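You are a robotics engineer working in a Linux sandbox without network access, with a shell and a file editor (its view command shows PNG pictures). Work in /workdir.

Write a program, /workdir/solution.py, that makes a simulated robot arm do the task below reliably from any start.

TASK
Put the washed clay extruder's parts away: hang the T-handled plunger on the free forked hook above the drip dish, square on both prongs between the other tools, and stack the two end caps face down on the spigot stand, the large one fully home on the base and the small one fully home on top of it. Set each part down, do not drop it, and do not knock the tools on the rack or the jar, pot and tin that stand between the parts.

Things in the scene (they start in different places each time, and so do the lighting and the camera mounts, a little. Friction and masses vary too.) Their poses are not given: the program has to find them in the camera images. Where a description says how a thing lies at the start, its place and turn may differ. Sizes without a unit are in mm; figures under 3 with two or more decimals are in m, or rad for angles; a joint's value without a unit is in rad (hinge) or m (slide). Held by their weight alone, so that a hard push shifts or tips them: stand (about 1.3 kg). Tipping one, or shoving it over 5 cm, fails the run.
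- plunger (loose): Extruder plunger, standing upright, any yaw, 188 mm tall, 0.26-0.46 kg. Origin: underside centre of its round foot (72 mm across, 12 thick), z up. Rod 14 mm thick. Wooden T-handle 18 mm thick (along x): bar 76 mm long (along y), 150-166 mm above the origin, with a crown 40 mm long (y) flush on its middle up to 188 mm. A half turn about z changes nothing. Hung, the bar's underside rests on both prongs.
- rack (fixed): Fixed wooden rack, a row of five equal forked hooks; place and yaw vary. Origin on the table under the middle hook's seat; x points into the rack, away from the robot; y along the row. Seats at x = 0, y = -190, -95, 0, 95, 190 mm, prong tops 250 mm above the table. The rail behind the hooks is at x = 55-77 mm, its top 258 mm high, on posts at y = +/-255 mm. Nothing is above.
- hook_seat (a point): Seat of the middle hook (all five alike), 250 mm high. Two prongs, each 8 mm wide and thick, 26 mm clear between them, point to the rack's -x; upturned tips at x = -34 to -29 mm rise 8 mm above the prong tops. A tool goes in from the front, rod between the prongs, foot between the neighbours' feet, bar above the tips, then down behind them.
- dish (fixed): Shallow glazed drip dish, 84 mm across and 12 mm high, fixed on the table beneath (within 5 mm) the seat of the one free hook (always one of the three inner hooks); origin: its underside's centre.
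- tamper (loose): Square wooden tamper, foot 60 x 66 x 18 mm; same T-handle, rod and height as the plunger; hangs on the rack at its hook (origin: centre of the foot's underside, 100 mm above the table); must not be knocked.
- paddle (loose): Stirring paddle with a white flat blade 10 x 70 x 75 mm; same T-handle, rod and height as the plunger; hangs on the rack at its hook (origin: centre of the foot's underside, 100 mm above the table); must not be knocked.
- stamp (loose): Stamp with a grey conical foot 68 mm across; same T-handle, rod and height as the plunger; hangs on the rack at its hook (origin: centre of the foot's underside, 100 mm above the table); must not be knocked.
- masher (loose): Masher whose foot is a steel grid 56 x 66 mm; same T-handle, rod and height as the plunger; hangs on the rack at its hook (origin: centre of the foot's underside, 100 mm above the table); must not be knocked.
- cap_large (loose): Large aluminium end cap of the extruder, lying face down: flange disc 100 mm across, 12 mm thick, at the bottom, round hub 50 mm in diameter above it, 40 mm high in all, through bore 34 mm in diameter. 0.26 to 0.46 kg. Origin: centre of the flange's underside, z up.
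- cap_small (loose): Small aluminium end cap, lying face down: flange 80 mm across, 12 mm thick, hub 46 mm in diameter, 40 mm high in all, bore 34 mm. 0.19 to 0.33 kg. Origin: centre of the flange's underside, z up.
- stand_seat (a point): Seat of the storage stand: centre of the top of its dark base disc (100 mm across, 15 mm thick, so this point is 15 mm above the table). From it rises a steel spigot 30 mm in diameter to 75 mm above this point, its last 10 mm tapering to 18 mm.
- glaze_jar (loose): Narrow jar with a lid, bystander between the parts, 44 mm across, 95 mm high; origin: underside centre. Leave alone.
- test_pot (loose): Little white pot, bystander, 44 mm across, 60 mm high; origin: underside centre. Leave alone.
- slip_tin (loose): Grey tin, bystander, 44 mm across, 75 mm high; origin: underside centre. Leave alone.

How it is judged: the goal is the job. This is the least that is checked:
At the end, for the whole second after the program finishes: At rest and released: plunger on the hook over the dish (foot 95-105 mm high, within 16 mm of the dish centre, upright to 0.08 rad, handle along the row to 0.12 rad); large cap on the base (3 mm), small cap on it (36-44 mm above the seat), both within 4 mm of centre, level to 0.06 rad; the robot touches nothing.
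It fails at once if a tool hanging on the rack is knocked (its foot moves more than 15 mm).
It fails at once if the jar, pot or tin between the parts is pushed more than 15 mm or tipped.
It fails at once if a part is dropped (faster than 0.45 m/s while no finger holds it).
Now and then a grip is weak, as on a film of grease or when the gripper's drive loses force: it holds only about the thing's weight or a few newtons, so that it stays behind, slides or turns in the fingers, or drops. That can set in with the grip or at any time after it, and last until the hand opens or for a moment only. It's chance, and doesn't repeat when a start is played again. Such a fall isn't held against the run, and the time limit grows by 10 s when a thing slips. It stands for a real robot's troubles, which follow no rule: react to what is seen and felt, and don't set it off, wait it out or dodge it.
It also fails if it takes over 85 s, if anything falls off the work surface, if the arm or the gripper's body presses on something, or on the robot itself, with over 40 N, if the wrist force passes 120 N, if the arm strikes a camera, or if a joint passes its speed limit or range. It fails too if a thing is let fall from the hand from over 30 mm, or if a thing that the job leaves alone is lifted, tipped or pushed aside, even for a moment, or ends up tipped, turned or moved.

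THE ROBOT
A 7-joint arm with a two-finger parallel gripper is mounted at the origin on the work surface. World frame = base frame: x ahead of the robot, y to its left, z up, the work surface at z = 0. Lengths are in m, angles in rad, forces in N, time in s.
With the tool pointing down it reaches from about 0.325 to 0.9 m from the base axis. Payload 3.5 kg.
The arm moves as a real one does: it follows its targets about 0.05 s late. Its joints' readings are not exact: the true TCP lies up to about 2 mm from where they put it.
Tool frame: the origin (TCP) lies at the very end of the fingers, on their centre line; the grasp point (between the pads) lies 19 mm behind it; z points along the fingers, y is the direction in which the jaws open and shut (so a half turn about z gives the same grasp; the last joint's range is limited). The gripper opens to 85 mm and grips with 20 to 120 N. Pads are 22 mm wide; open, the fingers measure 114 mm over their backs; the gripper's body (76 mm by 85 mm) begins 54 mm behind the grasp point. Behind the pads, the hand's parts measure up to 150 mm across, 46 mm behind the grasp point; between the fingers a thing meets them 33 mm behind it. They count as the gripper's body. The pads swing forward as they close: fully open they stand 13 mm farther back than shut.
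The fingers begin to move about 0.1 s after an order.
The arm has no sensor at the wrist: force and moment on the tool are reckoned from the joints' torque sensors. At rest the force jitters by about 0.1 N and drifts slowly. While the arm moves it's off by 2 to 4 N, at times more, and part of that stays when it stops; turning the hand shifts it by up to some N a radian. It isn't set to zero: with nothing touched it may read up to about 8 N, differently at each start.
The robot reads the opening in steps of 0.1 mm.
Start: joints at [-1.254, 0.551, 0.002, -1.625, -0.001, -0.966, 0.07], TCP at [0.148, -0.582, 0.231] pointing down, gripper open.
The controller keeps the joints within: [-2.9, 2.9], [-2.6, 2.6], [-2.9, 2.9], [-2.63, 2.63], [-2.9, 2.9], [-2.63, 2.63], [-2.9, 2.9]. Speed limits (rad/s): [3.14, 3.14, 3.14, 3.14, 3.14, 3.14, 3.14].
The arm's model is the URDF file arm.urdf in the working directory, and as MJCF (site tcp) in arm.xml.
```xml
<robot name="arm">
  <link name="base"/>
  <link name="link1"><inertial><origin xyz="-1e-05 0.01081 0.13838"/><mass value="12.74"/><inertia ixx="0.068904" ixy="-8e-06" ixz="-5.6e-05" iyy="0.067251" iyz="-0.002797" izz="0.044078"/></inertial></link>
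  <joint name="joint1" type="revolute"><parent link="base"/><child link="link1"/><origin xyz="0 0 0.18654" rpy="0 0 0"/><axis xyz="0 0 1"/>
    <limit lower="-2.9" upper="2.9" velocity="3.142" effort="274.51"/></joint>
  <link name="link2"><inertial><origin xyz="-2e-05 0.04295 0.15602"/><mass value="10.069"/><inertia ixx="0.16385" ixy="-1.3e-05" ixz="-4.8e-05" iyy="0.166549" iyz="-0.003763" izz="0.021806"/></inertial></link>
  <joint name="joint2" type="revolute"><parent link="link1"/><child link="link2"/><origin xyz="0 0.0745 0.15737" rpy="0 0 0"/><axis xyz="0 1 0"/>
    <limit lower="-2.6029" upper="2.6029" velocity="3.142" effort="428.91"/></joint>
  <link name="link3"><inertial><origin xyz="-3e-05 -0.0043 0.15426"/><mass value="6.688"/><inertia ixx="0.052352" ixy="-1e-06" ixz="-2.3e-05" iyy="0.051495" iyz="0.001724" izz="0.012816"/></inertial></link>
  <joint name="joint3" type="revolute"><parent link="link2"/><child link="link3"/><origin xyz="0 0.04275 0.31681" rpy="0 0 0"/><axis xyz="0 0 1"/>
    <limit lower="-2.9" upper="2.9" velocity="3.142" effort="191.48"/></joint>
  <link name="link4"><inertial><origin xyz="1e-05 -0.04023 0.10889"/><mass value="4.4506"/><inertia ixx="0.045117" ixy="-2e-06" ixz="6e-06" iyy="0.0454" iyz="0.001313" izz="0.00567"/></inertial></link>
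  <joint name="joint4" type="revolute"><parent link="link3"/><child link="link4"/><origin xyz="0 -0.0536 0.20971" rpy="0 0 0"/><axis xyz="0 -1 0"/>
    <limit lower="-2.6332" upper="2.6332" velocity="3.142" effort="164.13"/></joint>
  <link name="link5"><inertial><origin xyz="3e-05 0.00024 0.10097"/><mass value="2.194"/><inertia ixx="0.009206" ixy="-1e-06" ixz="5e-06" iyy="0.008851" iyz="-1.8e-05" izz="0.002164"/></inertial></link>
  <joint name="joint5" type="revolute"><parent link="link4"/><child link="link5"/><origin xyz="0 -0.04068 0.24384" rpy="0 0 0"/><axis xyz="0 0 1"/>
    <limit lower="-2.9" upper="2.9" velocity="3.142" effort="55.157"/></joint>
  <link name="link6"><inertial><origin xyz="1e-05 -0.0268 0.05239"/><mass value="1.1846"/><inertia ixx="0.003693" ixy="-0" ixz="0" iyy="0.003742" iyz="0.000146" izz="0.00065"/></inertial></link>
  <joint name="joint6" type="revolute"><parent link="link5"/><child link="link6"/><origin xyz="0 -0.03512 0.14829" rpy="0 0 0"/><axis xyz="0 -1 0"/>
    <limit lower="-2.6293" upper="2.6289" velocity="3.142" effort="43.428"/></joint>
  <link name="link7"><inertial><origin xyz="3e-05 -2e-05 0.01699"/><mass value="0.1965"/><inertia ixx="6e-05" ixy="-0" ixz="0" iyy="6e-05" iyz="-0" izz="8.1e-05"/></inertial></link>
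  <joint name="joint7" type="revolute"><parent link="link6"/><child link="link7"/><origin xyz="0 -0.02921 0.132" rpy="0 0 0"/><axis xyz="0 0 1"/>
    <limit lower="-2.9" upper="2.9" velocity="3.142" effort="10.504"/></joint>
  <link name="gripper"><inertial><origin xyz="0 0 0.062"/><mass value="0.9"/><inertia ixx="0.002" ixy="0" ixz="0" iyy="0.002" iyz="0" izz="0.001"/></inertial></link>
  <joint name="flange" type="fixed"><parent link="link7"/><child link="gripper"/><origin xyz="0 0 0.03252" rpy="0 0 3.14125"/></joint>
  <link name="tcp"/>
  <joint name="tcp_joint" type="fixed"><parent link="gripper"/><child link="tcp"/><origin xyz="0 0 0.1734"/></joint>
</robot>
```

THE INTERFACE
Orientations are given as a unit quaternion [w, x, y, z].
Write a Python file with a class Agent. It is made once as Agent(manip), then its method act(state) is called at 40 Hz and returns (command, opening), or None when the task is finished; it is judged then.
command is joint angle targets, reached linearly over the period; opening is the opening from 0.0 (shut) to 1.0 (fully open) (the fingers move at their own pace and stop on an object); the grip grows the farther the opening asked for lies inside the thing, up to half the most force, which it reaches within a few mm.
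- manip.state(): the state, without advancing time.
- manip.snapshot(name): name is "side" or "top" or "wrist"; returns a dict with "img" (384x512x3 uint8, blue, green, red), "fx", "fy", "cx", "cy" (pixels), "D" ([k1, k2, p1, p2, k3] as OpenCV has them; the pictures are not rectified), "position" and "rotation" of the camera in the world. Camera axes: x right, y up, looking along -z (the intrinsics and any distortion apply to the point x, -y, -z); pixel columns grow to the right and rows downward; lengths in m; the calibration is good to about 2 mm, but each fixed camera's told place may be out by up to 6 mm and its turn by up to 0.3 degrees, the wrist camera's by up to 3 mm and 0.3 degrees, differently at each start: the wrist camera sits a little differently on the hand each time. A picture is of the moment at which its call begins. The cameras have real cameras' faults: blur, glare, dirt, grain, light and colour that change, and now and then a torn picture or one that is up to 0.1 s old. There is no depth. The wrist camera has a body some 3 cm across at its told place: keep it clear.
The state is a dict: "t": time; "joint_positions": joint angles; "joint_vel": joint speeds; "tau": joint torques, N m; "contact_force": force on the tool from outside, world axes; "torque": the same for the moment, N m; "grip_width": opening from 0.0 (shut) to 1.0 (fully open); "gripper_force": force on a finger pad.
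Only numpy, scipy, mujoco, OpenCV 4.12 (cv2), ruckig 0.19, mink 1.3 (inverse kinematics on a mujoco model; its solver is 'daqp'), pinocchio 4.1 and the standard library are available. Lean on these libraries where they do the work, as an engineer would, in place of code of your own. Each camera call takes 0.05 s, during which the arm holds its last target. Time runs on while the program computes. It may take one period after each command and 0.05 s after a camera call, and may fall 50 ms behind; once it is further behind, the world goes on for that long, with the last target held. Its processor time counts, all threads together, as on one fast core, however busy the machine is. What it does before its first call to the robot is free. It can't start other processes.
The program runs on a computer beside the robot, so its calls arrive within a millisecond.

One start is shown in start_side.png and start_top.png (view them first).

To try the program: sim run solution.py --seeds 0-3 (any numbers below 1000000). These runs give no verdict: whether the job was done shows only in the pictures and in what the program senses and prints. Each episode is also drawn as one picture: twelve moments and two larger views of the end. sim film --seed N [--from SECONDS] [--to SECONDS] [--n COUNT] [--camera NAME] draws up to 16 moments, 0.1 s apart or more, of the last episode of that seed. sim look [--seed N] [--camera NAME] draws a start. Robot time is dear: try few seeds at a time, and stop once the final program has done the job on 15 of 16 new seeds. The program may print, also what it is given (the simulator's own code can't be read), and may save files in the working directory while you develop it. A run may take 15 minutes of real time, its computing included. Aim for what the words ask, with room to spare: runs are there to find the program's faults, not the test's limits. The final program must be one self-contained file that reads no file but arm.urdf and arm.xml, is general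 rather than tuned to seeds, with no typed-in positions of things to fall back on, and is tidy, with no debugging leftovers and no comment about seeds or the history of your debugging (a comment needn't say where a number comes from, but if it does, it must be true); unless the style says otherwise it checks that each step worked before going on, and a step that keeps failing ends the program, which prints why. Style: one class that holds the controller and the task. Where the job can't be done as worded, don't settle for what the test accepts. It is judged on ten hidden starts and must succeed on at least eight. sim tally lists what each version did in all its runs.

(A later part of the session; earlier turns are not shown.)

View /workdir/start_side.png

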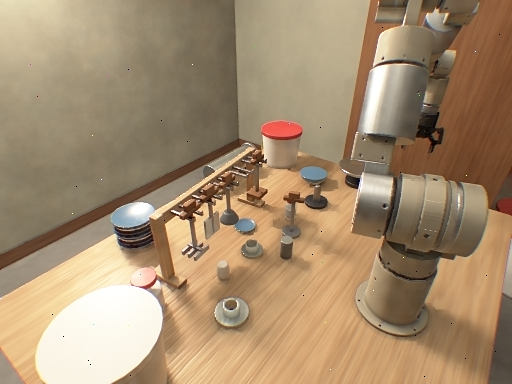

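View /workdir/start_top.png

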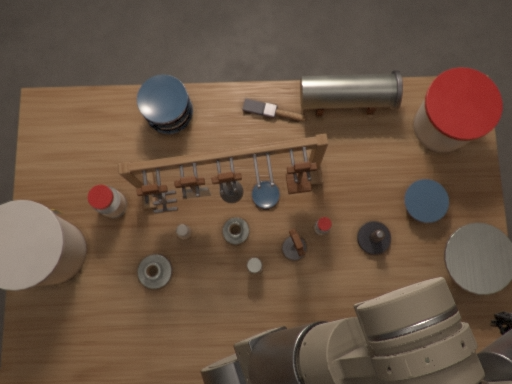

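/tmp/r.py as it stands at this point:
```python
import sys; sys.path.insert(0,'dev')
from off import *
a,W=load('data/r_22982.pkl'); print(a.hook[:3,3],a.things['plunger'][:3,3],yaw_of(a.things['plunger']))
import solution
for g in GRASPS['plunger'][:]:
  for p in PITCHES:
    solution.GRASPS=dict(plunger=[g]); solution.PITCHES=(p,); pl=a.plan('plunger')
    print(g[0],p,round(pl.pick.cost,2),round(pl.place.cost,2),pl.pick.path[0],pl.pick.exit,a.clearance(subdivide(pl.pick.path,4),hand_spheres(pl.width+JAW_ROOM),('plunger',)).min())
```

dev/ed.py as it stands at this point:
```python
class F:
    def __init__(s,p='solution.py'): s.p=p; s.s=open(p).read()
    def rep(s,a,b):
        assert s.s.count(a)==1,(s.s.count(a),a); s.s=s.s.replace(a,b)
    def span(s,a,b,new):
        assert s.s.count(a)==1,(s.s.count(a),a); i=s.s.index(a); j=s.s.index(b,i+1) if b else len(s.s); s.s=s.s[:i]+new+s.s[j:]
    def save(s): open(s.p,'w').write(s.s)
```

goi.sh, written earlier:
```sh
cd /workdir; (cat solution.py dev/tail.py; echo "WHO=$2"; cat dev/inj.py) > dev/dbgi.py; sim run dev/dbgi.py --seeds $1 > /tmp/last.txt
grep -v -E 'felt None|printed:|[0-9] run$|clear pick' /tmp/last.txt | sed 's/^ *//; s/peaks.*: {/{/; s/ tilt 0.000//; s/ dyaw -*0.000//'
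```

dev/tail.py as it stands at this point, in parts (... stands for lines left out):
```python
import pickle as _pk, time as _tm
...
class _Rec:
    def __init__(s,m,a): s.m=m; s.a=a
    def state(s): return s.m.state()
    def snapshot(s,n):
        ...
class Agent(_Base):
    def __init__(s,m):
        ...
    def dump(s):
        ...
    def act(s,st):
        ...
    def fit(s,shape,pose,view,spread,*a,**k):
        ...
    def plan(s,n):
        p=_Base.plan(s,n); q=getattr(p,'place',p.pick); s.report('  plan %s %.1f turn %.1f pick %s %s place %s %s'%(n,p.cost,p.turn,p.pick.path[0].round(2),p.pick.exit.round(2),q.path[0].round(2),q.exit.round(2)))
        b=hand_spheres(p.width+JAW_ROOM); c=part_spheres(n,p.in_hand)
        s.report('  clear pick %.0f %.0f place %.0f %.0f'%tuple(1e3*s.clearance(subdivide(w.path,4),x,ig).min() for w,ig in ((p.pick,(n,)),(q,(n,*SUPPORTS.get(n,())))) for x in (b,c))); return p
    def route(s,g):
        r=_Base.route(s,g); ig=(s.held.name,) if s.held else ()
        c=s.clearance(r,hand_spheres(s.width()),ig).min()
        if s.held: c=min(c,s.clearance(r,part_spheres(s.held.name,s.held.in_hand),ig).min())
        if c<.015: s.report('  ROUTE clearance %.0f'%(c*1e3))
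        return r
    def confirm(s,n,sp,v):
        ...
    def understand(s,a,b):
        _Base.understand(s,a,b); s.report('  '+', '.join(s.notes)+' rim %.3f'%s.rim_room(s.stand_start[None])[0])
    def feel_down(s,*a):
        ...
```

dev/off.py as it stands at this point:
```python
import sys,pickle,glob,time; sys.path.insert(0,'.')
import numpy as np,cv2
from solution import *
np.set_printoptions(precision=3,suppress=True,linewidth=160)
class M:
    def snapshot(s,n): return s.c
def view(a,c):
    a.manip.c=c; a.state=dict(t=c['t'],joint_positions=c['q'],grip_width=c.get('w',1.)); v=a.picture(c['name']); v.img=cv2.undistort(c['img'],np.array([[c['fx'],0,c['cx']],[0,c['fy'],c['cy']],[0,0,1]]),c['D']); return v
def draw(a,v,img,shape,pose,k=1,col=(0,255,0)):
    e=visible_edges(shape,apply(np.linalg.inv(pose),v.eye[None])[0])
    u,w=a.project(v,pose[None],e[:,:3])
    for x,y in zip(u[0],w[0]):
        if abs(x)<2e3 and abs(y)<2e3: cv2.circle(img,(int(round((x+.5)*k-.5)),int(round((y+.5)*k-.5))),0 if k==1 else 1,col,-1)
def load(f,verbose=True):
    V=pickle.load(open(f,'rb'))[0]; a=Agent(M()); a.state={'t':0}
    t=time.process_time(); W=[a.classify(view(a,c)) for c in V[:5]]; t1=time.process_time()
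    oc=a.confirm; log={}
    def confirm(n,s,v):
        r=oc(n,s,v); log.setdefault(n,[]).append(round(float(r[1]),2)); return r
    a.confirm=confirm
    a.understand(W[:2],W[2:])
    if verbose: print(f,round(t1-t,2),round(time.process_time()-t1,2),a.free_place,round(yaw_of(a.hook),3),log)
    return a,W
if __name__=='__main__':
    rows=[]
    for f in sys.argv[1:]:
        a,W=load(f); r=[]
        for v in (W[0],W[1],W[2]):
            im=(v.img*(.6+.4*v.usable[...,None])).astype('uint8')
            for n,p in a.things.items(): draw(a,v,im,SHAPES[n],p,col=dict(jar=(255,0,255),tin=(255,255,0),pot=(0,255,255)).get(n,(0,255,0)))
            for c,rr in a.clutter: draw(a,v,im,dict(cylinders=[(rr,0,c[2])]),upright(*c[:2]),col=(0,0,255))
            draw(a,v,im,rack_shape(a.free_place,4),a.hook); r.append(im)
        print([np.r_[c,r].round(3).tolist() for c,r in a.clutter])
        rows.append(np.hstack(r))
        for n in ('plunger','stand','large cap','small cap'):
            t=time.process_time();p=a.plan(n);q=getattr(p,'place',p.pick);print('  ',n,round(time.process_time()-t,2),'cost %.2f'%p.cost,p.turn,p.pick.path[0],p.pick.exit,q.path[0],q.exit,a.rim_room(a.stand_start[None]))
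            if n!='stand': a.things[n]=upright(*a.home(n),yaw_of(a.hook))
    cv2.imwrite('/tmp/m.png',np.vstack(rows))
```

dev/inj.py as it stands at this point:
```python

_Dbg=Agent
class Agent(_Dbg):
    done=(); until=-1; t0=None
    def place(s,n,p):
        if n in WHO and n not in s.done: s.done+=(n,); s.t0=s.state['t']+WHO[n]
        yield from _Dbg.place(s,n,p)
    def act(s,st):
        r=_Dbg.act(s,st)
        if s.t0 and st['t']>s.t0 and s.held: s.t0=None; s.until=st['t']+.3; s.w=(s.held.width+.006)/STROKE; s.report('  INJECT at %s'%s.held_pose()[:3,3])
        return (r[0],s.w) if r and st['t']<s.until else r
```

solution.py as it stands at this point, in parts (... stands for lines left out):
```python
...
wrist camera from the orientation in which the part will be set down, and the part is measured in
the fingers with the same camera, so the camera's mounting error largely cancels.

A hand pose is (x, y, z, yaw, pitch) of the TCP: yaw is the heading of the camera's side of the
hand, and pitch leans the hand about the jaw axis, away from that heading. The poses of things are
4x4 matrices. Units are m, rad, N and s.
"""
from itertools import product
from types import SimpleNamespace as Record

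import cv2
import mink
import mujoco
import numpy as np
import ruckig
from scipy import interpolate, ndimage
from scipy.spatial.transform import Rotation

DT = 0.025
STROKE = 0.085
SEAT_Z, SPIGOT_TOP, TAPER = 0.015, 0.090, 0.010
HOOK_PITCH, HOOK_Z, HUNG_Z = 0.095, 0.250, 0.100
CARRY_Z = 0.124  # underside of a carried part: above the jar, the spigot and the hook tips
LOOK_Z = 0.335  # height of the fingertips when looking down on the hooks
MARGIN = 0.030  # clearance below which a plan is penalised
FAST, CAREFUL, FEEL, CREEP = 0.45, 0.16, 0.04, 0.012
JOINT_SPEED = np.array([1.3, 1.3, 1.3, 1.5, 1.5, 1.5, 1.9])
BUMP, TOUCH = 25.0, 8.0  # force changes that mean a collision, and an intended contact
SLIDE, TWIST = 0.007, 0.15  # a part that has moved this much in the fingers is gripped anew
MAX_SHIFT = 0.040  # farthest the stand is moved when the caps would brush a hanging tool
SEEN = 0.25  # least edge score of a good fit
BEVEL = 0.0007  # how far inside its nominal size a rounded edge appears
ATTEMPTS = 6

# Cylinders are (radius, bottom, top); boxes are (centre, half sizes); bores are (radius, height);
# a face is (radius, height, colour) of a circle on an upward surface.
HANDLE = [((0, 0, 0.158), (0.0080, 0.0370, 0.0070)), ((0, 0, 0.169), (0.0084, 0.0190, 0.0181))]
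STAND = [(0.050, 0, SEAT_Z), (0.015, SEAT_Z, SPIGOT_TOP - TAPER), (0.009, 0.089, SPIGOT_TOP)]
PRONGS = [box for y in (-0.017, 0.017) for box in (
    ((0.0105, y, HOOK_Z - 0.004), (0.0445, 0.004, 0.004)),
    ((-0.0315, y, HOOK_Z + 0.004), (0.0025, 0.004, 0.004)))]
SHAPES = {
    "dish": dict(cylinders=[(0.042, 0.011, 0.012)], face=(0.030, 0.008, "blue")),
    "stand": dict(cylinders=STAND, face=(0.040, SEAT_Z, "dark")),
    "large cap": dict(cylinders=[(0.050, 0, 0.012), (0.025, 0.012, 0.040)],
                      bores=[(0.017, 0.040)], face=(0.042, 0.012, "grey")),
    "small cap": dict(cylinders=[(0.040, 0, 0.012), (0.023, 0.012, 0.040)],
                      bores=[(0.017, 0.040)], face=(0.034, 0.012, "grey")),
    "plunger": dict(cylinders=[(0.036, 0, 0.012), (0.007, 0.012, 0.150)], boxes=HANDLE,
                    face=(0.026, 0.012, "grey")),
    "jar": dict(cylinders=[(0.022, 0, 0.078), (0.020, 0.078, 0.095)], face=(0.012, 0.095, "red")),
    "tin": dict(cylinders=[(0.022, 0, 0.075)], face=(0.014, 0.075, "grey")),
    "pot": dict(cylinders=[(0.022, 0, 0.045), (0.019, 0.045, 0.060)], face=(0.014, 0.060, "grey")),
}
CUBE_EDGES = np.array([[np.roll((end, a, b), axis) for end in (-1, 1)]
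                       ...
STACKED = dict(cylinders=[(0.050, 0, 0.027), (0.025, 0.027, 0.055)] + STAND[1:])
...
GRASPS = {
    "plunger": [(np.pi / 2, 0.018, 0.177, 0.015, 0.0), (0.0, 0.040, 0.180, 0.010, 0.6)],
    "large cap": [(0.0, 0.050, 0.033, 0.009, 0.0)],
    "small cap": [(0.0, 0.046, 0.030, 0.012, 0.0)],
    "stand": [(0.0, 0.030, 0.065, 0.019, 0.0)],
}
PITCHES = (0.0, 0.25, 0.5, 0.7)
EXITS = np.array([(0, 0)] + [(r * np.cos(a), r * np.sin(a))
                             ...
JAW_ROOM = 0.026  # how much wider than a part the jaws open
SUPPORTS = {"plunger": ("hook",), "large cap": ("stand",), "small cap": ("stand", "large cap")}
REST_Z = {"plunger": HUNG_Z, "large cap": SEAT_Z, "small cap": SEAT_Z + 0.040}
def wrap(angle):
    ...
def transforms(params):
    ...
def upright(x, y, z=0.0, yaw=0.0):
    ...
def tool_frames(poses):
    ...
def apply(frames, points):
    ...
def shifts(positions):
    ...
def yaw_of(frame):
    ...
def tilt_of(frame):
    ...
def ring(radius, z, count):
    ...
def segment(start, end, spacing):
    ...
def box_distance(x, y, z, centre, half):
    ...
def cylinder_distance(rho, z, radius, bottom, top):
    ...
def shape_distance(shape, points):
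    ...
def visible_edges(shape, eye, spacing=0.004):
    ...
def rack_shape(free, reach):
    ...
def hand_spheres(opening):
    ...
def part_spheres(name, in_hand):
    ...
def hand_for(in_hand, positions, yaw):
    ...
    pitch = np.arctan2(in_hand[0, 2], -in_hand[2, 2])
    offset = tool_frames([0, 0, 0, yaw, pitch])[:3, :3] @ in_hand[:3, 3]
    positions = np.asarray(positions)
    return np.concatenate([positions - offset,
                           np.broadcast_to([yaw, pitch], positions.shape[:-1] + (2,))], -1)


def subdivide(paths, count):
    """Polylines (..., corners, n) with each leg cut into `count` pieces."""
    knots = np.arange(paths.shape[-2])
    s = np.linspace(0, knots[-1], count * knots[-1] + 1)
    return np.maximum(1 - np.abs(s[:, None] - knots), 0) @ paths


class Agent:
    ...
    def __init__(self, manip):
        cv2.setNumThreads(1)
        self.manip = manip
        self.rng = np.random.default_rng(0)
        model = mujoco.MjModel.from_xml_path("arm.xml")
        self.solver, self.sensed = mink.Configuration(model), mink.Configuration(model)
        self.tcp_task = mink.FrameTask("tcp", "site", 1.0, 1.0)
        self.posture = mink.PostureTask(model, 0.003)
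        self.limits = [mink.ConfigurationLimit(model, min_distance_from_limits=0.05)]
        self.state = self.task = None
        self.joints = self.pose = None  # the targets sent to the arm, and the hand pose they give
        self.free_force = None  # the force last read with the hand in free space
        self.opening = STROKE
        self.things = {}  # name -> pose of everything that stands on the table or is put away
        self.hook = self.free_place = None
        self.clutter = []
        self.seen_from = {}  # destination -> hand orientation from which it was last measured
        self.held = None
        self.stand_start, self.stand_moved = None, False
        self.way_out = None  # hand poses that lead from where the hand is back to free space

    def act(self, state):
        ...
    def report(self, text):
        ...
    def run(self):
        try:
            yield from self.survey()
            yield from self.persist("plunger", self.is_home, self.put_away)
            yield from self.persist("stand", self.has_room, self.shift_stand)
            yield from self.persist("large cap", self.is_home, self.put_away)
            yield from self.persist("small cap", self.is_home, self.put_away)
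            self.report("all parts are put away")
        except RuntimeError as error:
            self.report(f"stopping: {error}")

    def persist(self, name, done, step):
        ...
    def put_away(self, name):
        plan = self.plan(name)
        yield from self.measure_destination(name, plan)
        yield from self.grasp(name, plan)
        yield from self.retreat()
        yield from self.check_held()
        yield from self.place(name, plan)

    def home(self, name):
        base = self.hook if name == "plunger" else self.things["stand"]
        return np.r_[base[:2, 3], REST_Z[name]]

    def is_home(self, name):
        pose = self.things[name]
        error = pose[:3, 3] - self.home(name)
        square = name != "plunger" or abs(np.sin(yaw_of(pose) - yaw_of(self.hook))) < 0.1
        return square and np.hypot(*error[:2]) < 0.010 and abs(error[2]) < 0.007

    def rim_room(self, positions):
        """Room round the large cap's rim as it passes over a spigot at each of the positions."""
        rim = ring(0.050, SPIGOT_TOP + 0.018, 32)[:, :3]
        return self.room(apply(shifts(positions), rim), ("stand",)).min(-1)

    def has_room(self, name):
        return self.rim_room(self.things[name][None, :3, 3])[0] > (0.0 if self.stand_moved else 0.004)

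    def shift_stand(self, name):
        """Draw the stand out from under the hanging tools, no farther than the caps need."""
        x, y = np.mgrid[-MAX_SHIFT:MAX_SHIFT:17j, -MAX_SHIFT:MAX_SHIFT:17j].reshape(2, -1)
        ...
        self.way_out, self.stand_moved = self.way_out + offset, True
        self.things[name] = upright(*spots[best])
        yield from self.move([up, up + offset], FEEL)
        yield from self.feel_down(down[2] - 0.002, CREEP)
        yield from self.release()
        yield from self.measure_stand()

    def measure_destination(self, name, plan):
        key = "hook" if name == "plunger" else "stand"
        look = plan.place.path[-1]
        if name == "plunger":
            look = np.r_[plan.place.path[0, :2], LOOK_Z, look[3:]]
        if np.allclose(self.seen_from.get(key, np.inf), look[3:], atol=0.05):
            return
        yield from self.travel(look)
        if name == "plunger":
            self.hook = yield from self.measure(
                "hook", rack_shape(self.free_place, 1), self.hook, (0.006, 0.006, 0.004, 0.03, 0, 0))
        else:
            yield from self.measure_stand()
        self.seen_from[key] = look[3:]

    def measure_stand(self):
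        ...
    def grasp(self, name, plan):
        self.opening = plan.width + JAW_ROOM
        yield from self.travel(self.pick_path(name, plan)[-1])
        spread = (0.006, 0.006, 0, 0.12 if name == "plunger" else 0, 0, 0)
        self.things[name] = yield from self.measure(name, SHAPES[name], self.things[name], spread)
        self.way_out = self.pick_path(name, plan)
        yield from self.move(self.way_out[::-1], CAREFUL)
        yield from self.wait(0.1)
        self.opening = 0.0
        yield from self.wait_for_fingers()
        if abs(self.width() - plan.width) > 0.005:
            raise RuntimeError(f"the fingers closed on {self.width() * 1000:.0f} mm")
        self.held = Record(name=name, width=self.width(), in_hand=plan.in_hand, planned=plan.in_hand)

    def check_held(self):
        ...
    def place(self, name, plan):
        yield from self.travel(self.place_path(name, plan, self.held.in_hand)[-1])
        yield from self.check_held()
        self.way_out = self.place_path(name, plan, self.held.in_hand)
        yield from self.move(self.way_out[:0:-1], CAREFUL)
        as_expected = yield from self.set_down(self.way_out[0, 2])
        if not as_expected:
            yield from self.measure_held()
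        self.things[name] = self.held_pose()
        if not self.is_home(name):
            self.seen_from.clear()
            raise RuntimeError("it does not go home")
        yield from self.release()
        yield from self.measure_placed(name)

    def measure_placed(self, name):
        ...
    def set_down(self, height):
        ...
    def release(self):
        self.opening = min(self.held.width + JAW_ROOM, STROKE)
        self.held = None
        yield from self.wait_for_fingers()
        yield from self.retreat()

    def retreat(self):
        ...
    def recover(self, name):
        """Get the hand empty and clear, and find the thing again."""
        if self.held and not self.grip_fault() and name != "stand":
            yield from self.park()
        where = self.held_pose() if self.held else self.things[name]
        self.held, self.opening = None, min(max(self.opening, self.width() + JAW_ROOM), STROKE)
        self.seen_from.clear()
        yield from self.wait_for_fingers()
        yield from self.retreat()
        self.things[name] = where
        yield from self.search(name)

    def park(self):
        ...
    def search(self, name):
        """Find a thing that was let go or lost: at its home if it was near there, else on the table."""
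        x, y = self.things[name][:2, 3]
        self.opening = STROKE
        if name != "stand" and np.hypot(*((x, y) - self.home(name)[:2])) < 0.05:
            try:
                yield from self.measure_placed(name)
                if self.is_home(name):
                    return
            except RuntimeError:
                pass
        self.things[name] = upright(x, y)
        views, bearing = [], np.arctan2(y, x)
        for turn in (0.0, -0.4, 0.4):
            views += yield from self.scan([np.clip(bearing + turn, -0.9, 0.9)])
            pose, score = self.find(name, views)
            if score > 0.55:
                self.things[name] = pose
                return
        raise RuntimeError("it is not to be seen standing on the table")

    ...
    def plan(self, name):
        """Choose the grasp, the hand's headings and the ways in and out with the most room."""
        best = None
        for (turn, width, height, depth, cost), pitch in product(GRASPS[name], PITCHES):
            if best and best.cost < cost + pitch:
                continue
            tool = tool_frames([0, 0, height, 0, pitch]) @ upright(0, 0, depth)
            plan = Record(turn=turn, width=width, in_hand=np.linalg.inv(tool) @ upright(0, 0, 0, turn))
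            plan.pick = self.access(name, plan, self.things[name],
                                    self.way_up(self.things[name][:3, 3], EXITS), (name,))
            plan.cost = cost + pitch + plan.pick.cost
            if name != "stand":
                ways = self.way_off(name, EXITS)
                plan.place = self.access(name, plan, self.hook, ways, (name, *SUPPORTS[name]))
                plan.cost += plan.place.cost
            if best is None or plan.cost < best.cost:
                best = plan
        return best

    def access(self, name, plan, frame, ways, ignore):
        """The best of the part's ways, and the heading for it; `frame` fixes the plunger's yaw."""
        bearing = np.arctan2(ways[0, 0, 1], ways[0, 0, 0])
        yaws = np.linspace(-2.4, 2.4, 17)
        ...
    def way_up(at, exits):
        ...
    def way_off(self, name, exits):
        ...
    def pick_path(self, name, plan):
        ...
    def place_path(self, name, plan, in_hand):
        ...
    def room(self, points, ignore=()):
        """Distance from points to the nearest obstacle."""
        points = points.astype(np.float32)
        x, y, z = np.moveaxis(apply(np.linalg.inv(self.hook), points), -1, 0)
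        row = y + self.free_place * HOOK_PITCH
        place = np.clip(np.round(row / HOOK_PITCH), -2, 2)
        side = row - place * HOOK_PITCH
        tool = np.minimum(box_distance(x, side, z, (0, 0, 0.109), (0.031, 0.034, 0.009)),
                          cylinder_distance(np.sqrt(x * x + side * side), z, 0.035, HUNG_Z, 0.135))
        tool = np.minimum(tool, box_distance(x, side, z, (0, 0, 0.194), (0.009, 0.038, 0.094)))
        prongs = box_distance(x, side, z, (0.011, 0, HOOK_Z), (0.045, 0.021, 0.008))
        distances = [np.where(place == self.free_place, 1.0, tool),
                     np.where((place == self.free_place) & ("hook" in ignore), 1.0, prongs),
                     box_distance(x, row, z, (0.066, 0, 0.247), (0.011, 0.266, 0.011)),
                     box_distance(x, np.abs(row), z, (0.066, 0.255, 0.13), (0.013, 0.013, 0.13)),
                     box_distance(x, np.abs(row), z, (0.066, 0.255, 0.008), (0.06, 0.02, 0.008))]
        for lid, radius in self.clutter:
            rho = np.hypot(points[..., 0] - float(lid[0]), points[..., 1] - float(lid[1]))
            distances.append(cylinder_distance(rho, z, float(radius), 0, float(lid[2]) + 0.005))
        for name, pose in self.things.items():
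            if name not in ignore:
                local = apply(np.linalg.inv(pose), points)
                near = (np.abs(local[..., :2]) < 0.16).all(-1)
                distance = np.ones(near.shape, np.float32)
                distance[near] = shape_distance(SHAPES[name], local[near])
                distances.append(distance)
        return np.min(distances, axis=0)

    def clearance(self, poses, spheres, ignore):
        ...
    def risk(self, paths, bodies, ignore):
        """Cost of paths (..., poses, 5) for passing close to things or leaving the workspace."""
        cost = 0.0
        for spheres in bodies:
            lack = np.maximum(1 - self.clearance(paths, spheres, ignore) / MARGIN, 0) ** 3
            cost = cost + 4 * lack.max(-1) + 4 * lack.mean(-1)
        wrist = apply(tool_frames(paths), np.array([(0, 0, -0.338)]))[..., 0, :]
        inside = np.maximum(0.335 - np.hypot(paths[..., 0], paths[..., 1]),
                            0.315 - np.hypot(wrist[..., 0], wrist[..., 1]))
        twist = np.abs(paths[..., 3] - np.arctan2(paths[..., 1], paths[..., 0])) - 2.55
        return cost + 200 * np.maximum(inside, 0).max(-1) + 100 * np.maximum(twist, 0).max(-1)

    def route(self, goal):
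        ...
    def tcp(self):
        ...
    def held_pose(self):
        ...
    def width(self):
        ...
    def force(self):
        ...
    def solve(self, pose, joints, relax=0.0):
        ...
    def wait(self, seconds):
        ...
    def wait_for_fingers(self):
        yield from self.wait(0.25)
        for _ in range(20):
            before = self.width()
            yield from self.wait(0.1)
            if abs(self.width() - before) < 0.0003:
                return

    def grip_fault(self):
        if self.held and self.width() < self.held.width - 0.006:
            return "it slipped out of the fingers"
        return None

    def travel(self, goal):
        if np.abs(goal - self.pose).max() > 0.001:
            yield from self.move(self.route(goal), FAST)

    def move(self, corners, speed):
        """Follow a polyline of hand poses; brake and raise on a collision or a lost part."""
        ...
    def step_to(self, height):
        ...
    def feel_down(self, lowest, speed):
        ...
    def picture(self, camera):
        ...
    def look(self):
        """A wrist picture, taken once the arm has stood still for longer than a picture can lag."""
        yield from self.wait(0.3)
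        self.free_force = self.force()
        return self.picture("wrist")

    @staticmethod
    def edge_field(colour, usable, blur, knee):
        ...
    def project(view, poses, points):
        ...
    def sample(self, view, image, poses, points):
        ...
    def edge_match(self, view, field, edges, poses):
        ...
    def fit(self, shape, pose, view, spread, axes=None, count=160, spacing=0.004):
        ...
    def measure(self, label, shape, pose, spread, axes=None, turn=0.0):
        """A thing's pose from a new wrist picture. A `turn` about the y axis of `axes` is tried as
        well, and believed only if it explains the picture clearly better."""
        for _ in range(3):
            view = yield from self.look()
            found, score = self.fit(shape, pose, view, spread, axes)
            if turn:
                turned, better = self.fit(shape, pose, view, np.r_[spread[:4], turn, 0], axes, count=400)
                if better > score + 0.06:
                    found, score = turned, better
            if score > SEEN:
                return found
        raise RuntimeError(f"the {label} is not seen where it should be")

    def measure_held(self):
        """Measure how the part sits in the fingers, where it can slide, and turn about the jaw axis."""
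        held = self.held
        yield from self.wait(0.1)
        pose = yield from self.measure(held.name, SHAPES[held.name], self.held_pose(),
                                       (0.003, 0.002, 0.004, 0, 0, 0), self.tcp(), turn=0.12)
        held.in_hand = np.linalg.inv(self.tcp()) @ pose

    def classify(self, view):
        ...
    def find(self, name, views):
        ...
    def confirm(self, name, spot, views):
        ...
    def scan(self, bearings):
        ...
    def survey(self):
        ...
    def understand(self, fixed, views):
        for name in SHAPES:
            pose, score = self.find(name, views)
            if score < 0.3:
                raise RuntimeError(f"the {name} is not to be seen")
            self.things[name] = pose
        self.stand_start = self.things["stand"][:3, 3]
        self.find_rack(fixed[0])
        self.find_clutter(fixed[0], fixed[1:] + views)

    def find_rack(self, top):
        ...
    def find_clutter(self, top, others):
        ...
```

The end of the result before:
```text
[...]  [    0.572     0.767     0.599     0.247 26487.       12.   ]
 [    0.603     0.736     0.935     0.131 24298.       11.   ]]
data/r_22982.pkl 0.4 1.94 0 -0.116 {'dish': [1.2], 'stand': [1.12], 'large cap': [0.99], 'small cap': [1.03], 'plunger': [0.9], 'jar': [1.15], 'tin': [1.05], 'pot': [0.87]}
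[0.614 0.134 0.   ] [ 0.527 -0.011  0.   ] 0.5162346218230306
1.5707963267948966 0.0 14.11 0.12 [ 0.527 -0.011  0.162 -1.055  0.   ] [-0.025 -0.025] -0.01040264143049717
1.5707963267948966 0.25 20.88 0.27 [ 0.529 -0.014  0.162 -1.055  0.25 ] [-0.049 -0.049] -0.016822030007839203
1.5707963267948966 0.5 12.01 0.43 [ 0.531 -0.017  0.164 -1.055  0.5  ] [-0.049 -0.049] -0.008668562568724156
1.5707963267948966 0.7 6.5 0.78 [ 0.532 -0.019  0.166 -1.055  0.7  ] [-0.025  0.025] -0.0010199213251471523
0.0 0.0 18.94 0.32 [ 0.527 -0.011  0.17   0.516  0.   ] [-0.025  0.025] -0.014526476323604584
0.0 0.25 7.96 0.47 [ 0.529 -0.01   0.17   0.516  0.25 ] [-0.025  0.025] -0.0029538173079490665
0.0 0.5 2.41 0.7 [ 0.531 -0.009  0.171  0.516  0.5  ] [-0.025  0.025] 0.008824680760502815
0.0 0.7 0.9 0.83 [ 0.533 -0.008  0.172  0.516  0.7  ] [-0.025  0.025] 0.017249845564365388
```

```bash
cd /workdir; export OMP_NUM_THREADS=1; cat > /tmp/r.py <<'E'
import sys; sys.path.insert(0,'dev')
from off import *
a,W=load('data/r_22982.pkl'); S,L,Fi=pickle.load(open('data/r_22982.pkl','rb'))
pl=a.plan('plunger'); c=S[Fi[0][0]]; a.joints=np.array(c['q']); a.pose=np.r_[pl.place.path[0,:2],LOOK_Z,pl.place.path[0,3:]]; print(a.joints)
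o=a.solve
def solve(p,j,r=0):
    try: q=o(p,j,r)
    finally: print(p,a.solver.q,'%.4f'%np.linalg.norm(a.tcp_task.compute_error(a.solver)))
    return q
a.solve=solve; a.state.update(contact_force=np.zeros(3)); a.free_force=np.zeros(3)
next(a.travel(pl.pick.path[-1]))
E
python3 /tmp/r.py 2>&1 | awk 'NR%4==2' | head -30
```

```text
[ 0.593  0.332 -0.286 -2.12  -1.27  -0.213  1.665]
[ 0.615  0.128  0.333 -0.112  0.7  ] [ 0.744  0.39  -0.474 -2.099 -1.144 -0.134  1.571] 0.0000
[ 0.608  0.12   0.33  -0.093  0.7  ] [ 0.836  0.431 -0.591 -2.094 -0.94  -0.068  1.381] 0.0000
[ 0.6    0.112  0.328 -0.06   0.7  ] [ 0.855  0.434 -0.618 -2.103 -0.751 -0.034  1.169] 0.0000
[ 0.593  0.104  0.325 -0.018  0.7  ] [ 0.83   0.411 -0.596 -2.117 -0.582 -0.015  0.949] 0.0000
[0.585 0.097 0.323 0.034 0.7  ] [ 0.764  0.368 -0.533 -2.138 -0.44  -0.005  0.73 ] 0.0000
[0.578 0.089 0.32  0.091 0.7  ] [ 0.646  0.308 -0.422 -2.167 -0.325 -0.003  0.52 ] 0.0000
[0.57  0.081 0.318 0.153 0.7  ] [ 0.449  0.232 -0.236 -2.211 -0.238 -0.006  0.324] 0.0000
[0.562 0.073 0.315 0.216 0.7  ] [ 0.102  0.138  0.101 -2.293 -0.172 -0.012  0.153] 0.0000
Traceback (most recent call last):
  File "/workdir/solution.py", line 690, in travel
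  File "/workdir/solution.py", line 668, in solve
```

```bash
cd /workdir; export OMP_NUM_THREADS=1; python3 - <<'E'
import sys; sys.path.insert(0,'dev')
from ed import F
f=F()
f.span("        wrist = apply(tool_frames(paths)","    def route(",'''        return cost + awkwardness(paths).max(-1)

''')
f.rep("def subdivide(",'''def awkwardness(poses):
    """Cost of hand poses that are too near the base, twist the last joint too far, or straighten
    shoulder and wrist at once, which is singular. The arm is taken to be planar here."""
    x, y, z = np.moveaxis(apply(tool_frames(poses), np.array([0, 0, -WRIST_TO_TCP])), -1, 0)
    out, up = np.hypot(x, y), z - SHOULDER_Z
    span, slope = np.hypot(out, up), np.arctan2(out, up)
    upper, fore = (np.arccos(np.clip((a * a + span * span - b * b) / (2 * a * span), -1, 1))
                   for a, b in (ARM_LINKS, ARM_LINKS[::-1]))
    heading = poses[..., 3] - np.arctan2(y, x)
    bend = np.hypot(slope - upper, np.pi - poses[..., 4] * np.cos(heading) - slope - fore)
    inside = np.maximum(0.335 - np.hypot(poses[..., 0], poses[..., 1]), 0.315 - out)
    return (200 * np.maximum(inside, 0) + 100 * np.maximum(np.abs(heading) - 2.55, 0)
            + 30 * np.maximum(0.35 - bend, 0))


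def subdivide(''')
f.rep("STROKE = 0.085\n","STROKE = 0.085\nSHOULDER_Z, ARM_LINKS, WRIST_TO_TCP = 0.344, (0.527, 0.392), 0.338\n")
f.rep("FAST, CAREFUL, FEEL, CREEP = 0.45, 0.16","FAST, CARRY, CAREFUL, FEEL, CREEP = 0.45, 0.3, 0.16")
f.rep("self.move(self.route(goal), FAST)","self.move(self.route(goal), CARRY if self.held else FAST)")
f.rep("SLIDE, TWIST =","WEAK_GRIP = 15.0  # pad force below which a part is not carried on\nSLIDE, TWIST =")
f.rep("SEEN = 0.25  # least edge score of a good fit","SEEN, FOUND = 0.24, 0.55  # least scores of a close-up fit and of a search of the table")
f.rep("if score > 0.55:","if score > FOUND:")
# retry with another plan
f.rep("        self.held = None\n        self.stand_start","        self.tried = Counter()  # how often each grasp was chosen, so that a failing one is varied\n        self.held = None\n        self.stand_start")
f.rep("from itertools","from collections import Counter\nfrom itertools")
f.rep('''            if best and best.cost < cost + pitch:
                continue
''','''            key = name, turn, pitch
            cost += pitch + 2.0 * max(self.tried[key] - 1, 0)
            if best and best.cost < cost:
                continue
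''')
f.rep("plan = Record(turn=turn, width=width, in_hand=np.linalg.inv(tool) @ upright(0, 0, 0, turn))","in_hand = np.linalg.inv(tool) @ upright(0, 0, 0, turn)\n            plan = Record(key=key, turn=turn, width=width, in_hand=in_hand)")
f.rep("plan.cost = cost + pitch + plan.pick.cost","plan.cost = cost + plan.pick.cost")
f.rep('''                best = plan
        return best
''','''                best = plan
        self.tried[best.key] += 1
        hand = hand_spheres(best.width + JAW_ROOM)
        if self.clearance(subdivide(best.pick.path, 4), hand, (name, "clutter")).min() < -0.003:
            raise RuntimeError("the hand has no room to take it")
        return best
''')
f.rep("        for lid, radius in self.clutter:","        for lid, radius in () if \"clutter\" in ignore else self.clutter:")
# grip faults
f.span("    def grip_fault(self):","    def travel",'''    def part_lost(self):
        return self.held is not None and self.width() < self.held.width - 0.006

    def grip_fault(self):
        if self.part_lost():
            return "it slipped out of the fingers"
        if self.held and self.held.watched and self.state["gripper_force"] < WEAK_GRIP:
            return "the grip has gone slack"
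        return None

''')
f.rep("self.held = Record(name=name, width=self.width(), in_hand=plan.in_hand, planned=plan.in_hand)","self.held = Record(name=name, width=self.width(), watched=True,\n                           in_hand=plan.in_hand, planned=plan.in_hand)")
f.rep("        as_expected = yield from self.set_down","        self.held.watched = False  # from here on, a sliding part only slides home\n        as_expected = yield from self.set_down")
f.span("        if self.held and not self.grip_fault() and name","        where = self",'''        yield from self.wait(0.3)
        if self.held and not self.part_lost() and name != "stand":
            self.held.watched = False
            yield from self.park()
''')
# stand
f.rep('''            yield from self.persist("stand", self.has_room, self.shift_stand)
''','''            if self.rim_room(self.things["stand"][None, :3, 3])[0] < 0.005:
                self.stand_goal = self.roomier_spot()
                self.report("stand: too close to the hanging tools, drawing it out")
                yield from self.persist("stand", self.is_home, self.shift_stand)
''')
f.span("    def home(self","    def is_home",'''    def home(self, name):
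        if name == "stand":
            return self.stand_goal
        base = self.hook if name == "plunger" else self.things["stand"]
        return np.r_[base[:2, 3], REST_Z[name]]

''')
f.rep("        return square and np.hypot(*error[:2]) < 0.010 and abs(error[2]) < 0.007","        tolerance = 0.005 if name == \"stand\" else 0.010\n        return square and np.hypot(*error[:2]) < tolerance and abs(error[2]) < 0.008")
f.span("    def has_room(","    def measure_destination",'''    def roomier_spot(self):
        """Where to draw the stand, out from under the tools, no farther than the caps need."""
        x, y = np.mgrid[-MAX_SHIFT:MAX_SHIFT:21j, -MAX_SHIFT:MAX_SHIFT:21j].reshape(2, -1)
        shift = np.hypot(x, y)
        spots = self.things["stand"][:3, 3] + np.c_[x, y, 0 * x]
        floor = self.room(apply(shifts(spots), ring(0.050, 0.010, 32)[:, :3]), ("stand",)).min(-1)
        room = np.where(shift > MAX_SHIFT, -1, np.minimum(self.rim_room(spots), floor - 0.004))
        best = np.argmax(np.minimum(room, 0.014) - 0.1 * shift)
        if room[best] < 0:
            raise RuntimeError("no cap can pass between the spigot and the hanging tools")
        return spots[best]

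    def shift_stand(self, name):
        yield from self.grasp(name, self.plan(name))
        offset = np.r_[self.stand_goal - self.things[name][:3, 3], 0, 0]
        down, up = self.pose, self.pose + (0, 0, 0.004, 0, 0)
        yield from self.move([up, up + offset], FEEL)
        self.way_out, self.things[name] = self.way_out + offset, upright(*self.stand_goal)
        yield from self.feel_down(down[2] - 0.002, CREEP)
        yield from self.release()
        yield from self.measure_stand()

''')
f.rep("        self.stand_start, self.stand_moved = None, False\n","        self.stand_goal = None\n")
f.rep("        self.stand_start = self.things[\"stand\"][:3, 3]\n","")
# a bare stand has a cap's outline
f.rep('''            if score > SEEN:
                return found
''','''            if score > SEEN and not self.is_bare_stand(shape, found, view):
                return found
''')
f.rep("    def measure_held(self):",'''    def is_bare_stand(self, shape, pose, view):
        """Whether what was taken for the large cap is the stand's base, which differs in colour only."""
        face = ring(*shape["face"][:2], 24)[:, :3] if shape is SHAPES["large cap"] else None
        return face is not None and self.sample(
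            view, self.classify(view).material["dark"], pose[None], face)[0] > 0.5

    def measure_held(self):''')
f.save()
for p in ('dev/tail.py','dev/off.py'):
    f=F(p); f.s=f.s.replace("s.stand_start[None]","s.things['stand'][None,:3,3]").replace("a.stand_start[None]","a.things['stand'][None,:3,3]"); f.save()
E
cat > dev/mc.py <<'E'
import sys; sys.path.insert(0,'dev')
from off import *
def scene(a,rng):
    while 1:
        a.things={}; a.free_place=rng.integers(-1,2); R=upright(rng.uniform(.56,.68),rng.uniform(-.1,.1),0,rng.uniform(-.2,.2)); a.hook=R@upright(0,.095*a.free_place)
        a.things['dish']=upright(*a.hook[:2,3])
        a.clutter=[(np.array([.61+rng.uniform(-.04,.04),.46+rng.uniform(-.04,.04),.13]),.045),(np.array([.56+rng.uniform(-.04,.04),-.46+rng.uniform(-.03,.03),.05]),.074),(np.array([.425,.61,.21]),.125),(np.array([.36,-.61,.09]),.11)]
        names=list(rng.permutation(['plunger','stand','large cap','small cap'])); by=list(rng.permutation(['jar','tin','pot']))
        P=[(n,rng.uniform(.33,.58),y+rng.uniform(-.07,.07)) for n,y in zip(names,(-.34,-.12,.12,.34))]+[(n,rng.uniform(.33,.55),y+rng.uniform(-.07,.07)) for n,y in zip(by,(-.22,0,.22))]
        ok=True
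        for n,x,y in P:
            r=SHAPES[n]['cylinders'][0][0]
            if np.hypot(x,y)<.38 or a.room(apply(upright(x,y),ring(r,.01,16)[:,:3])).min()<.012 or any(np.hypot(x-p[0,3],y-p[1,3])<.1 for p in a.things.values()): ok=False;break
            l=apply(np.linalg.inv(R),np.array([x,y,0.]))
            if l[0]>-.055 and abs(l[1])<.3: ok=False;break
            a.things[n]=upright(x,y,0,rng.uniform(-3,3) if n=='plunger' else 0)
        if ok: return
class A(Agent):
    def survey(s):
        yield from s.move([np.r_[s.pose[:2],.36,s.pose[3:]]],FAST)
        for b in (-.6,0,.6): yield from s.move([np.array([.45*np.cos(b),.45*np.sin(b),.42,b/2,.25])],FAST)
    def measure(s,l,sh,p,*a,**k):
        yield from s.wait(.35); return p
    def set_down(s,h):
        yield from s.feel_down(h,FEEL); return True
    def report(s,t): s.msgs.append(t)
    def route(s,g):
        r=Agent.route(s,g); ig=(s.held.name,) if s.held else ()
        c=s.clearance(r,hand_spheres(s.opening if not s.held else s.width()),ig).min()
        if s.held: c=min(c,s.clearance(r,part_spheres(s.held.name,s.held.in_hand),ig).min())
        s.rc.append(round(float(c)*1e3)); return r
    def plan(s,n):
        p=Agent.plan(s,n); s.w=p.width; q=getattr(p,'place',p.pick); b=hand_spheres(p.width+JAW_ROOM); c=part_spheres(n,p.in_hand)
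        s.pc.append(round(min(1e3*s.clearance(subdivide(w.path,4),x,ig).min() for w,ig in ((p.pick,(n,)),(q,(n,*SUPPORTS.get(n,())))) for x in ((b,c) if n!='stand' else (b,))))); return p
for sd in range(int(sys.argv[1]),int(sys.argv[2])):
    a=A(M()); a.msgs=[];a.rc=[];a.pc=[];a.w=0; scene(a,np.random.default_rng(sd))
    q=np.array([-1.254,.551,.002,-1.625,-.001,-.966,.07]); o=1;t=0;Q=[]
    while 1:
        r=a.act(dict(t=t,joint_positions=q,contact_force=np.zeros(3),grip_width=o if o>0 else a.w/STROKE,gripper_force=60)); t+=DT
        if r is None: break
        q,o=r; Q.append(q)
    bad=[m for m in a.msgs if 'in place' not in m and 'put away' not in m and 'drawing' not in m]
    if bad or min(a.rc+a.pc)<6 or t>62: print(sd,'%.0f s'%t,a.rc,a.pc,np.abs(Q).max(0).round(1),bad[:2],bad[-1:])
E
for i in 0 1 2 3; do python3 dev/mc.py $((i*40)) $((i*40+40)) > /tmp/mc$i.txt 2>&1 & done; wait; cat /tmp/mc?.txt
```

```bash
cd /workdir; export OMP_NUM_THREADS=1; sed -i 's/    if bad or min/    if len(sys.argv)>3 or bad or min/' dev/mc.py; time python3 dev/mc.py 0 8 v; ls -la /tmp/mc?.txt
```

```text
0 43 s [51, 39, 27, 39, 62, 24, 26, 33] [17, 20, 29] [1.3 0.9 0.  2.2 0.1 1.3 1.1] [] []
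1 42 s [80, 37, 23, 53, 30, 20, 61, 19] [23, 28, 55] [1.3 0.8 0.  2.3 0.1 1.3 1.3] [] []
2 43 s [61, 41, 33, 30, 32, 32, 30, 19] [23, 23, 30] [1.3 0.9 0.  2.1 0.1 1.3 2.5] [] []
3 52 s [63, 31, 57, 34, 56, 56, 33, 53, 53, 20] [23, 19, 14, 23] [1.3 0.9 0.6 2.4 0.8 1.3 1.6] [] []
4 44 s [64, 38, 48, 51, 30, 24, 63, 55, 33] [23, 29, 23] [1.3 0.8 0.4 2.3 0.1 1.3 2.3] [] []
5 43 s [80, 54, 38, 34, 43, 27, 43, 33] [23, 39, 37] [1.3 0.8 0.  2.4 0.1 1.3 1.3] [] []
6 41 s [64, 39, 57, 33, 46, 29, 47, 20] [23, 37, 53] [1.3 0.8 0.  2.3 0.1 1.3 1.6] [] []
7 45 s [80, 41, 30, 38, 37, 29, 33, 28] [23, 30, 32] [1.3 0.8 0.  2.3 0.1 1.3 1.6] [] []
-rw-r--r-- 1 agent agent 0 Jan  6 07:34 /tmp/mc0.txt
-rw-r--r-- 1 agent agent 0 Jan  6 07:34 /tmp/mc1.txt
-rw-r--r-- 1 agent agent 0 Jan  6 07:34 /tmp/mc2.txt
-rw-r--r-- 1 agent agent 0 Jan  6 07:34 /tmp/mc3.txt

real	0m20.417s
user	0m20.015s
sys	0m0.364s
```

```bash
cd /workdir; cat > dev/inj.py <<'E'

_Dbg=Agent
class Agent(_Dbg):
    done=(); until=-1; armed=None
    def place(s,n,p):
        if n in WHO and n not in s.done: s.done+=(n,); s.armed=n
        yield from _Dbg.place(s,n,p)
    def act(s,st):
        r=_Dbg.act(s,st)
        if s.armed and s.held and np.hypot(*(s.held_pose()[:2,3]-s.home(s.armed)[:2]))<WHO[s.armed]:
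            s.armed=None; s.until=st['t']+.2; s.w=(s.held.width+.004)/STROKE; s.report('  INJECT at %s'%s.held_pose()[:3,3])
        return (r[0],s.w) if r and st['t']<s.until else r
E
bash dev/goi.sh 7 "{'plunger':.06,'large cap':.11}" | grep -v 'fit .* held\|grip force';  bash dev/goi.sh 9 "{'plunger':.2,'large cap':.05,'small cap':.09}" | grep -v 'fit .* held\|grip force'
```

```text
seed 7: stopped at 85.00 s: out of time (85.0 s, 1.21 s of it while the program computed)
{'wrist_N': 12.55, 'joint_speed': 0.6}
5.4 s    dish 1.20, stand 1.12, large cap 0.98, small cap 1.03, plunger 0.90, jar 1.15, tin 1.05, pot 0.87 rim 0.048
5.4 s    plan plunger 4.2 turn 0.0 pick [ 0.53 -0.01  0.17  0.51  0.5 ] [-0.02  0.02] place [ 0.62  0.13  0.27 -0.12  0.5 ] [0. 0.]
7.6 s    fit - 0.63 d=[0.  1.3 1.5] dyaw 0.009 at [614. 135.   2.]
9.4 s    fit plunger 0.30 d=[-3.9  7.4  0. ] dyaw -0.036 at [523.  -3.   0.]
13.1 s  plunger: it has slipped in the fingers
19.8 s    confirm plunger [0.656 0.284] 0.00
19.8 s    confirm plunger [ 0.5006 -0.0652] 0.77
19.8 s    confirm plunger [0.732 0.28 ] 0.00
19.8 s    plan plunger 1.5 turn 0.0 pick [ 0.5  -0.06  0.17  0.49  0.25] [-0.02 -0.02] place [ 0.62  0.14  0.27 -0.11  0.25] [0. 0.]
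21.2 s    fit - 0.54 d=[ 0.2 -0.2  0.2] dyaw -0.004 at [615. 135.   2.]
22.8 s    fit plunger 0.54 d=[1.1 1.  0. ] dyaw 0.013 at [502. -64.   0.]
28.8 s    INJECT at [0.5553 0.142  0.1254]
29.1 s  plunger: the grip has gone slack
32.9 s    felt [ 1.4 -1.7 10. ] part z 16.2 grip 63.5 N w 32.5
35.6 s    confirm plunger [0.6567 0.2571] 0.45
35.6 s    confirm plunger [0.5072 0.1053] 0.75
35.6 s    confirm plunger [0.696 0.232] 0.00
35.6 s    plan plunger 1.4 turn 0.0 pick [ 0.51  0.1   0.17 -0.15  0.25] [0. 0.] place [ 0.62  0.13  0.27 -0.11  0.25] [0. 0.]
36.9 s    fit - 0.49 d=[-0.1  0.   0. ] at [615. 135.   2.]
38.0 s    fit plunger 0.40 d=[0.7 0.9 0. ] dyaw 0.006 at [508. 106.   0.]
45.4 s    felt [-1.   2.9  8.8] part z 101.3 grip 62.3 N w 38.3
47.0 s    fit plunger 0.30 d=[ 0.4 -0.1  0. ] dyaw -0.019 at [615. 135. 100.]
47.0 s  plunger: in place
47.0 s    plan large cap 0.2 turn 0.0 pick [ 0.43  0.37  0.02 -0.79  0.  ] [0. 0.] place [ 0.39 -0.28  0.04 -0.63  0.  ] [0. 0.]
49.0 s    fit stand 0.65 d=[1.1 0.6 0. ] at [ 390. -280.    0.]
51.3 s    fit large cap 0.61 d=[0.2 1.6 0. ] at [427. 372.   0.]
57.0 s    INJECT at [ 0.3601 -0.1759  0.1258]
57.3 s  large cap: the grip has gone slack
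58.4 s    fit large cap 0.47 d=[-0.9  0.  -9. ] at [ 389. -280.    6.]
58.8 s    fit large cap 0.48 d=[-0.6  0.3 -8.4] at [ 389. -280.    7.]
59.1 s    fit large cap 0.47 d=[-0.6  0.4 -8.4] at [ 389. -280.    7.]
60.7 s    confirm large cap [ 0.608 -0.476] 0.00
60.7 s    confirm large cap [0.648 0.036] 0.00
60.7 s    confirm large cap [ 0.6363 -0.0436] 0.22
61.9 s    confirm large cap [ 0.608 -0.476] 0.00
61.9 s    confirm large cap [0.648 0.036] 0.00
61.9 s    confirm large cap [ 0.6362 -0.0436] 0.22
63.5 s    confirm large cap [ 0.608 -0.484] 0.00
63.5 s    confirm large cap [0.6525 0.1806] 0.38
63.5 s  large cap: it is not to be seen standing on the table
64.5 s    fit large cap 0.46 d=[-1.6 -1.2 -4.2] at [ 388. -281.   11.]
64.8 s    fit large cap 0.47 d=[-1.3 -1.2 -4.5] at [ 388. -281.   11.]
65.2 s    fit large cap 0.46 d=[-2.1 -1.9 -6.8] at [ 388. -282.    8.]
66.4 s    confirm large cap [ 0.608 -0.476] 0.00
66.4 s    confirm large cap [0.648 0.036] 0.00
66.4 s    confirm large cap [ 0.6364 -0.0435] 0.22
67.6 s    confirm large cap [ 0.608 -0.476] 0.00
67.6 s    confirm large cap [0.648 0.036] 0.00
67.6 s    confirm large cap [ 0.6364 -0.0435] 0.22
69.1 s    confirm large cap [ 0.608 -0.484] 0.00
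69.1 s    confirm large cap [0.6512 0.1782] 0.39
69.1 s  large cap: it is not to be seen standing on the table
70.1 s    fit large cap 0.46 d=[-1.8 -1.1 -4.5] at [ 388. -281.   10.]
70.5 s    fit large cap 0.47 d=[-1.6 -1.2 -4.7] at [ 388. -281.   10.]
70.8 s    fit large cap 0.49 d=[-2.2 -1.6 -7. ] at [ 388. -282.    8.]
72.1 s    confirm large cap [ 0.608 -0.476] 0.00
72.1 s    confirm large cap [0.648 0.036] 0.00
72.1 s    confirm large cap [ 0.6363 -0.0437] 0.21
73.3 s    confirm large cap [ 0.608 -0.476] 0.00
73.3 s    confirm large cap [0.648 0.036] 0.00
73.3 s    confirm large cap [ 0.6364 -0.0436] 0.21
74.8 s    confirm large cap [ 0.608 -0.484] 0.00
74.8 s    confirm large cap [0.6526 0.1805] 0.37
74.8 s  large cap: it is not to be seen standing on the table
75.9 s    fit large cap 0.46 d=[-2.  -1.6 -6.4] at [ 388. -282.    9.]
76.2 s    fit large cap 0.47 d=[-1.9 -0.7 -4.2] at [ 388. -281.   11.]
76.6 s    fit large cap 0.47 d=[-1.9 -1.7 -6.2] at [ 388. -282.    9.]
77.8 s    confirm large cap [ 0.608 -0.476] 0.00
77.8 s    confirm large cap [0.648 0.036] 0.00
77.8 s    confirm large cap [ 0.6364 -0.0438] 0.22
79.0 s    confirm large cap [ 0.608 -0.476] 0.00
79.0 s    confirm large cap [0.648 0.036] 0.00
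79.0 s    confirm large cap [ 0.6363 -0.0437] 0.22
80.5 s    confirm large cap [ 0.608 -0.484] 0.00
80.5 s    confirm large cap [0.6532 0.177 ] 0.34
80.5 s  large cap: it is not to be seen standing on the table
81.5 s    fit large cap 0.46 d=[-1.6 -0.8 -3.6] at [ 388. -281.   11.]
81.9 s    fit large cap 0.46 d=[-1.8 -1.6 -5.5] at [ 388. -282.    9.]
82.2 s    fit large cap 0.47 d=[-2.  -1.5 -5.9] at [ 388. -282.    9.]
83.5 s    confirm large cap [0.648 0.036] 0.00
83.5 s    confirm large cap [ 0.608 -0.476] 0.00
83.5 s    confirm large cap [ 0.6369 -0.044 ] 0.20
84.7 s    confirm large cap [0.648 0.036] 0.00
84.7 s    confirm large cap [ 0.608 -0.476] 0.00
84.7 s    confirm large cap [ 0.6364 -0.0437] 0.20
seed 7 drawn, picture: /workdir/pics/film_18_7.png
seed 9: ran (40.13 s, 0.91 s of it while the program computed)
{'wrist_N': 4.19, 'joint_speed': 0.6}
5.4 s    dish 1.08, stand 0.70, large cap 0.95, small cap 0.96, plunger 0.83, jar 1.09, tin 0.99, pot 0.73 rim 0.026
5.4 s    plan plunger 1.7 turn 1.6 pick [0.5  0.13 0.16 0.47 0.25] [-0.04  0.  ] place [ 0.59 -0.07  0.26 -1.47  0.25] [0. 0.]
7.6 s    fit - 0.56 d=[0.5 3.  1.7] dyaw 0.007 at [593. -65.   2.]
9.5 s    fit plunger 0.47 d=[0.8 1.6 0. ] dyaw 0.022 at [498. 128.   0.]
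13.1 s    ROUTE clearance 14
13.7 s    INJECT at [0.4428 0.0671 0.1262]
14.0 s  plunger: the grip has gone slack
16.5 s    confirm plunger [ 0.7195 -0.1315] 0.28
16.5 s    confirm plunger [0.5887 0.137 ] 0.49
16.5 s    confirm plunger [0.7028 0.1972] 0.22
17.9 s    confirm plunger [0.5922 0.1717] 0.35
17.9 s    confirm plunger [ 0.6406 -0.4382] 0.32
17.9 s    confirm plunger [0.5853 0.1388] 0.38
19.5 s    confirm plunger [0.5611 0.4374] 0.40
19.5 s    confirm plunger [ 0.6403 -0.4387] 0.32
19.5 s    confirm plunger [0.68  0.416] 0.00
19.5 s  plunger: it is not to be seen standing on the table
21.4 s    confirm plunger [ 0.7079 -0.1331] 0.37
21.4 s    confirm plunger [0.5887 0.1365] 0.49
21.4 s    confirm plunger [0.7022 0.1959] 0.23
22.7 s    confirm plunger [0.5918 0.1708] 0.35
22.7 s    confirm plunger [ 0.638  -0.4378] 0.32
22.7 s    confirm plunger [0.564 0.436] 0.00
24.4 s    confirm plunger [0.5608 0.4373] 0.40
24.4 s    confirm plunger [ 0.6374 -0.439 ] 0.32
24.4 s    confirm plunger [0.6874 0.3591] 0.23
24.4 s  plunger: it is not to be seen standing on the table
26.3 s    confirm plunger [ 0.7022 -0.1331] 0.35
26.3 s    confirm plunger [0.5882 0.1367] 0.49
26.3 s    confirm plunger [0.7111 0.033 ] 0.20
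27.5 s    confirm plunger [ 0.6375 -0.4389] 0.32
27.5 s    confirm plunger [0.5858 0.1407] 0.39
27.5 s    confirm plunger [0.5918 0.1717] 0.35
29.2 s    confirm plunger [0.56   0.4375] 0.39
29.2 s    confirm plunger [ 0.6394 -0.4387] 0.32
29.2 s    confirm plunger [0.68  0.416] 0.00
29.2 s  plunger: it is not to be seen standing on the table
31.1 s    confirm plunger [ 0.71   -0.1332] 0.37
31.1 s    confirm plunger [0.588  0.1364] 0.48
31.1 s    confirm plunger [0.702  0.1972] 0.22
32.3 s    confirm plunger [ 0.6372 -0.4396] 0.31
32.3 s    confirm plunger [0.5912 0.1712] 0.34
32.3 s    confirm plunger [0.564 0.436] 0.00
33.9 s    confirm plunger [0.56   0.4376] 0.40
33.9 s    confirm plunger [ 0.6364 -0.4392] 0.32
33.9 s    confirm plunger [0.68  0.416] 0.00
33.9 s  plunger: it is not to be seen standing on the table
35.8 s    confirm plunger [ 0.7069 -0.1325] 0.36
35.8 s    confirm plunger [0.5875 0.1348] 0.49
35.8 s    confirm plunger [0.7101 0.0334] 0.21
37.1 s    confirm plunger [ 0.6384 -0.4388] 0.33
37.1 s    confirm plunger [0.585  0.1387] 0.37
37.1 s    confirm plunger [0.5926 0.1718] 0.35
38.8 s    confirm plunger [0.5605 0.4377] 0.39
38.8 s    confirm plunger [ 0.6385 -0.4388] 0.33
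38.8 s    confirm plunger [0.68  0.416] 0.00
38.8 s  plunger: it is not to be seen standing on the table
38.8 s  stopping: gave up on the plunger after 6 attempts: it is not to be seen standing on the table
file r_24339
seed 9 drawn, picture: /workdir/pics/film_19_9.png
```

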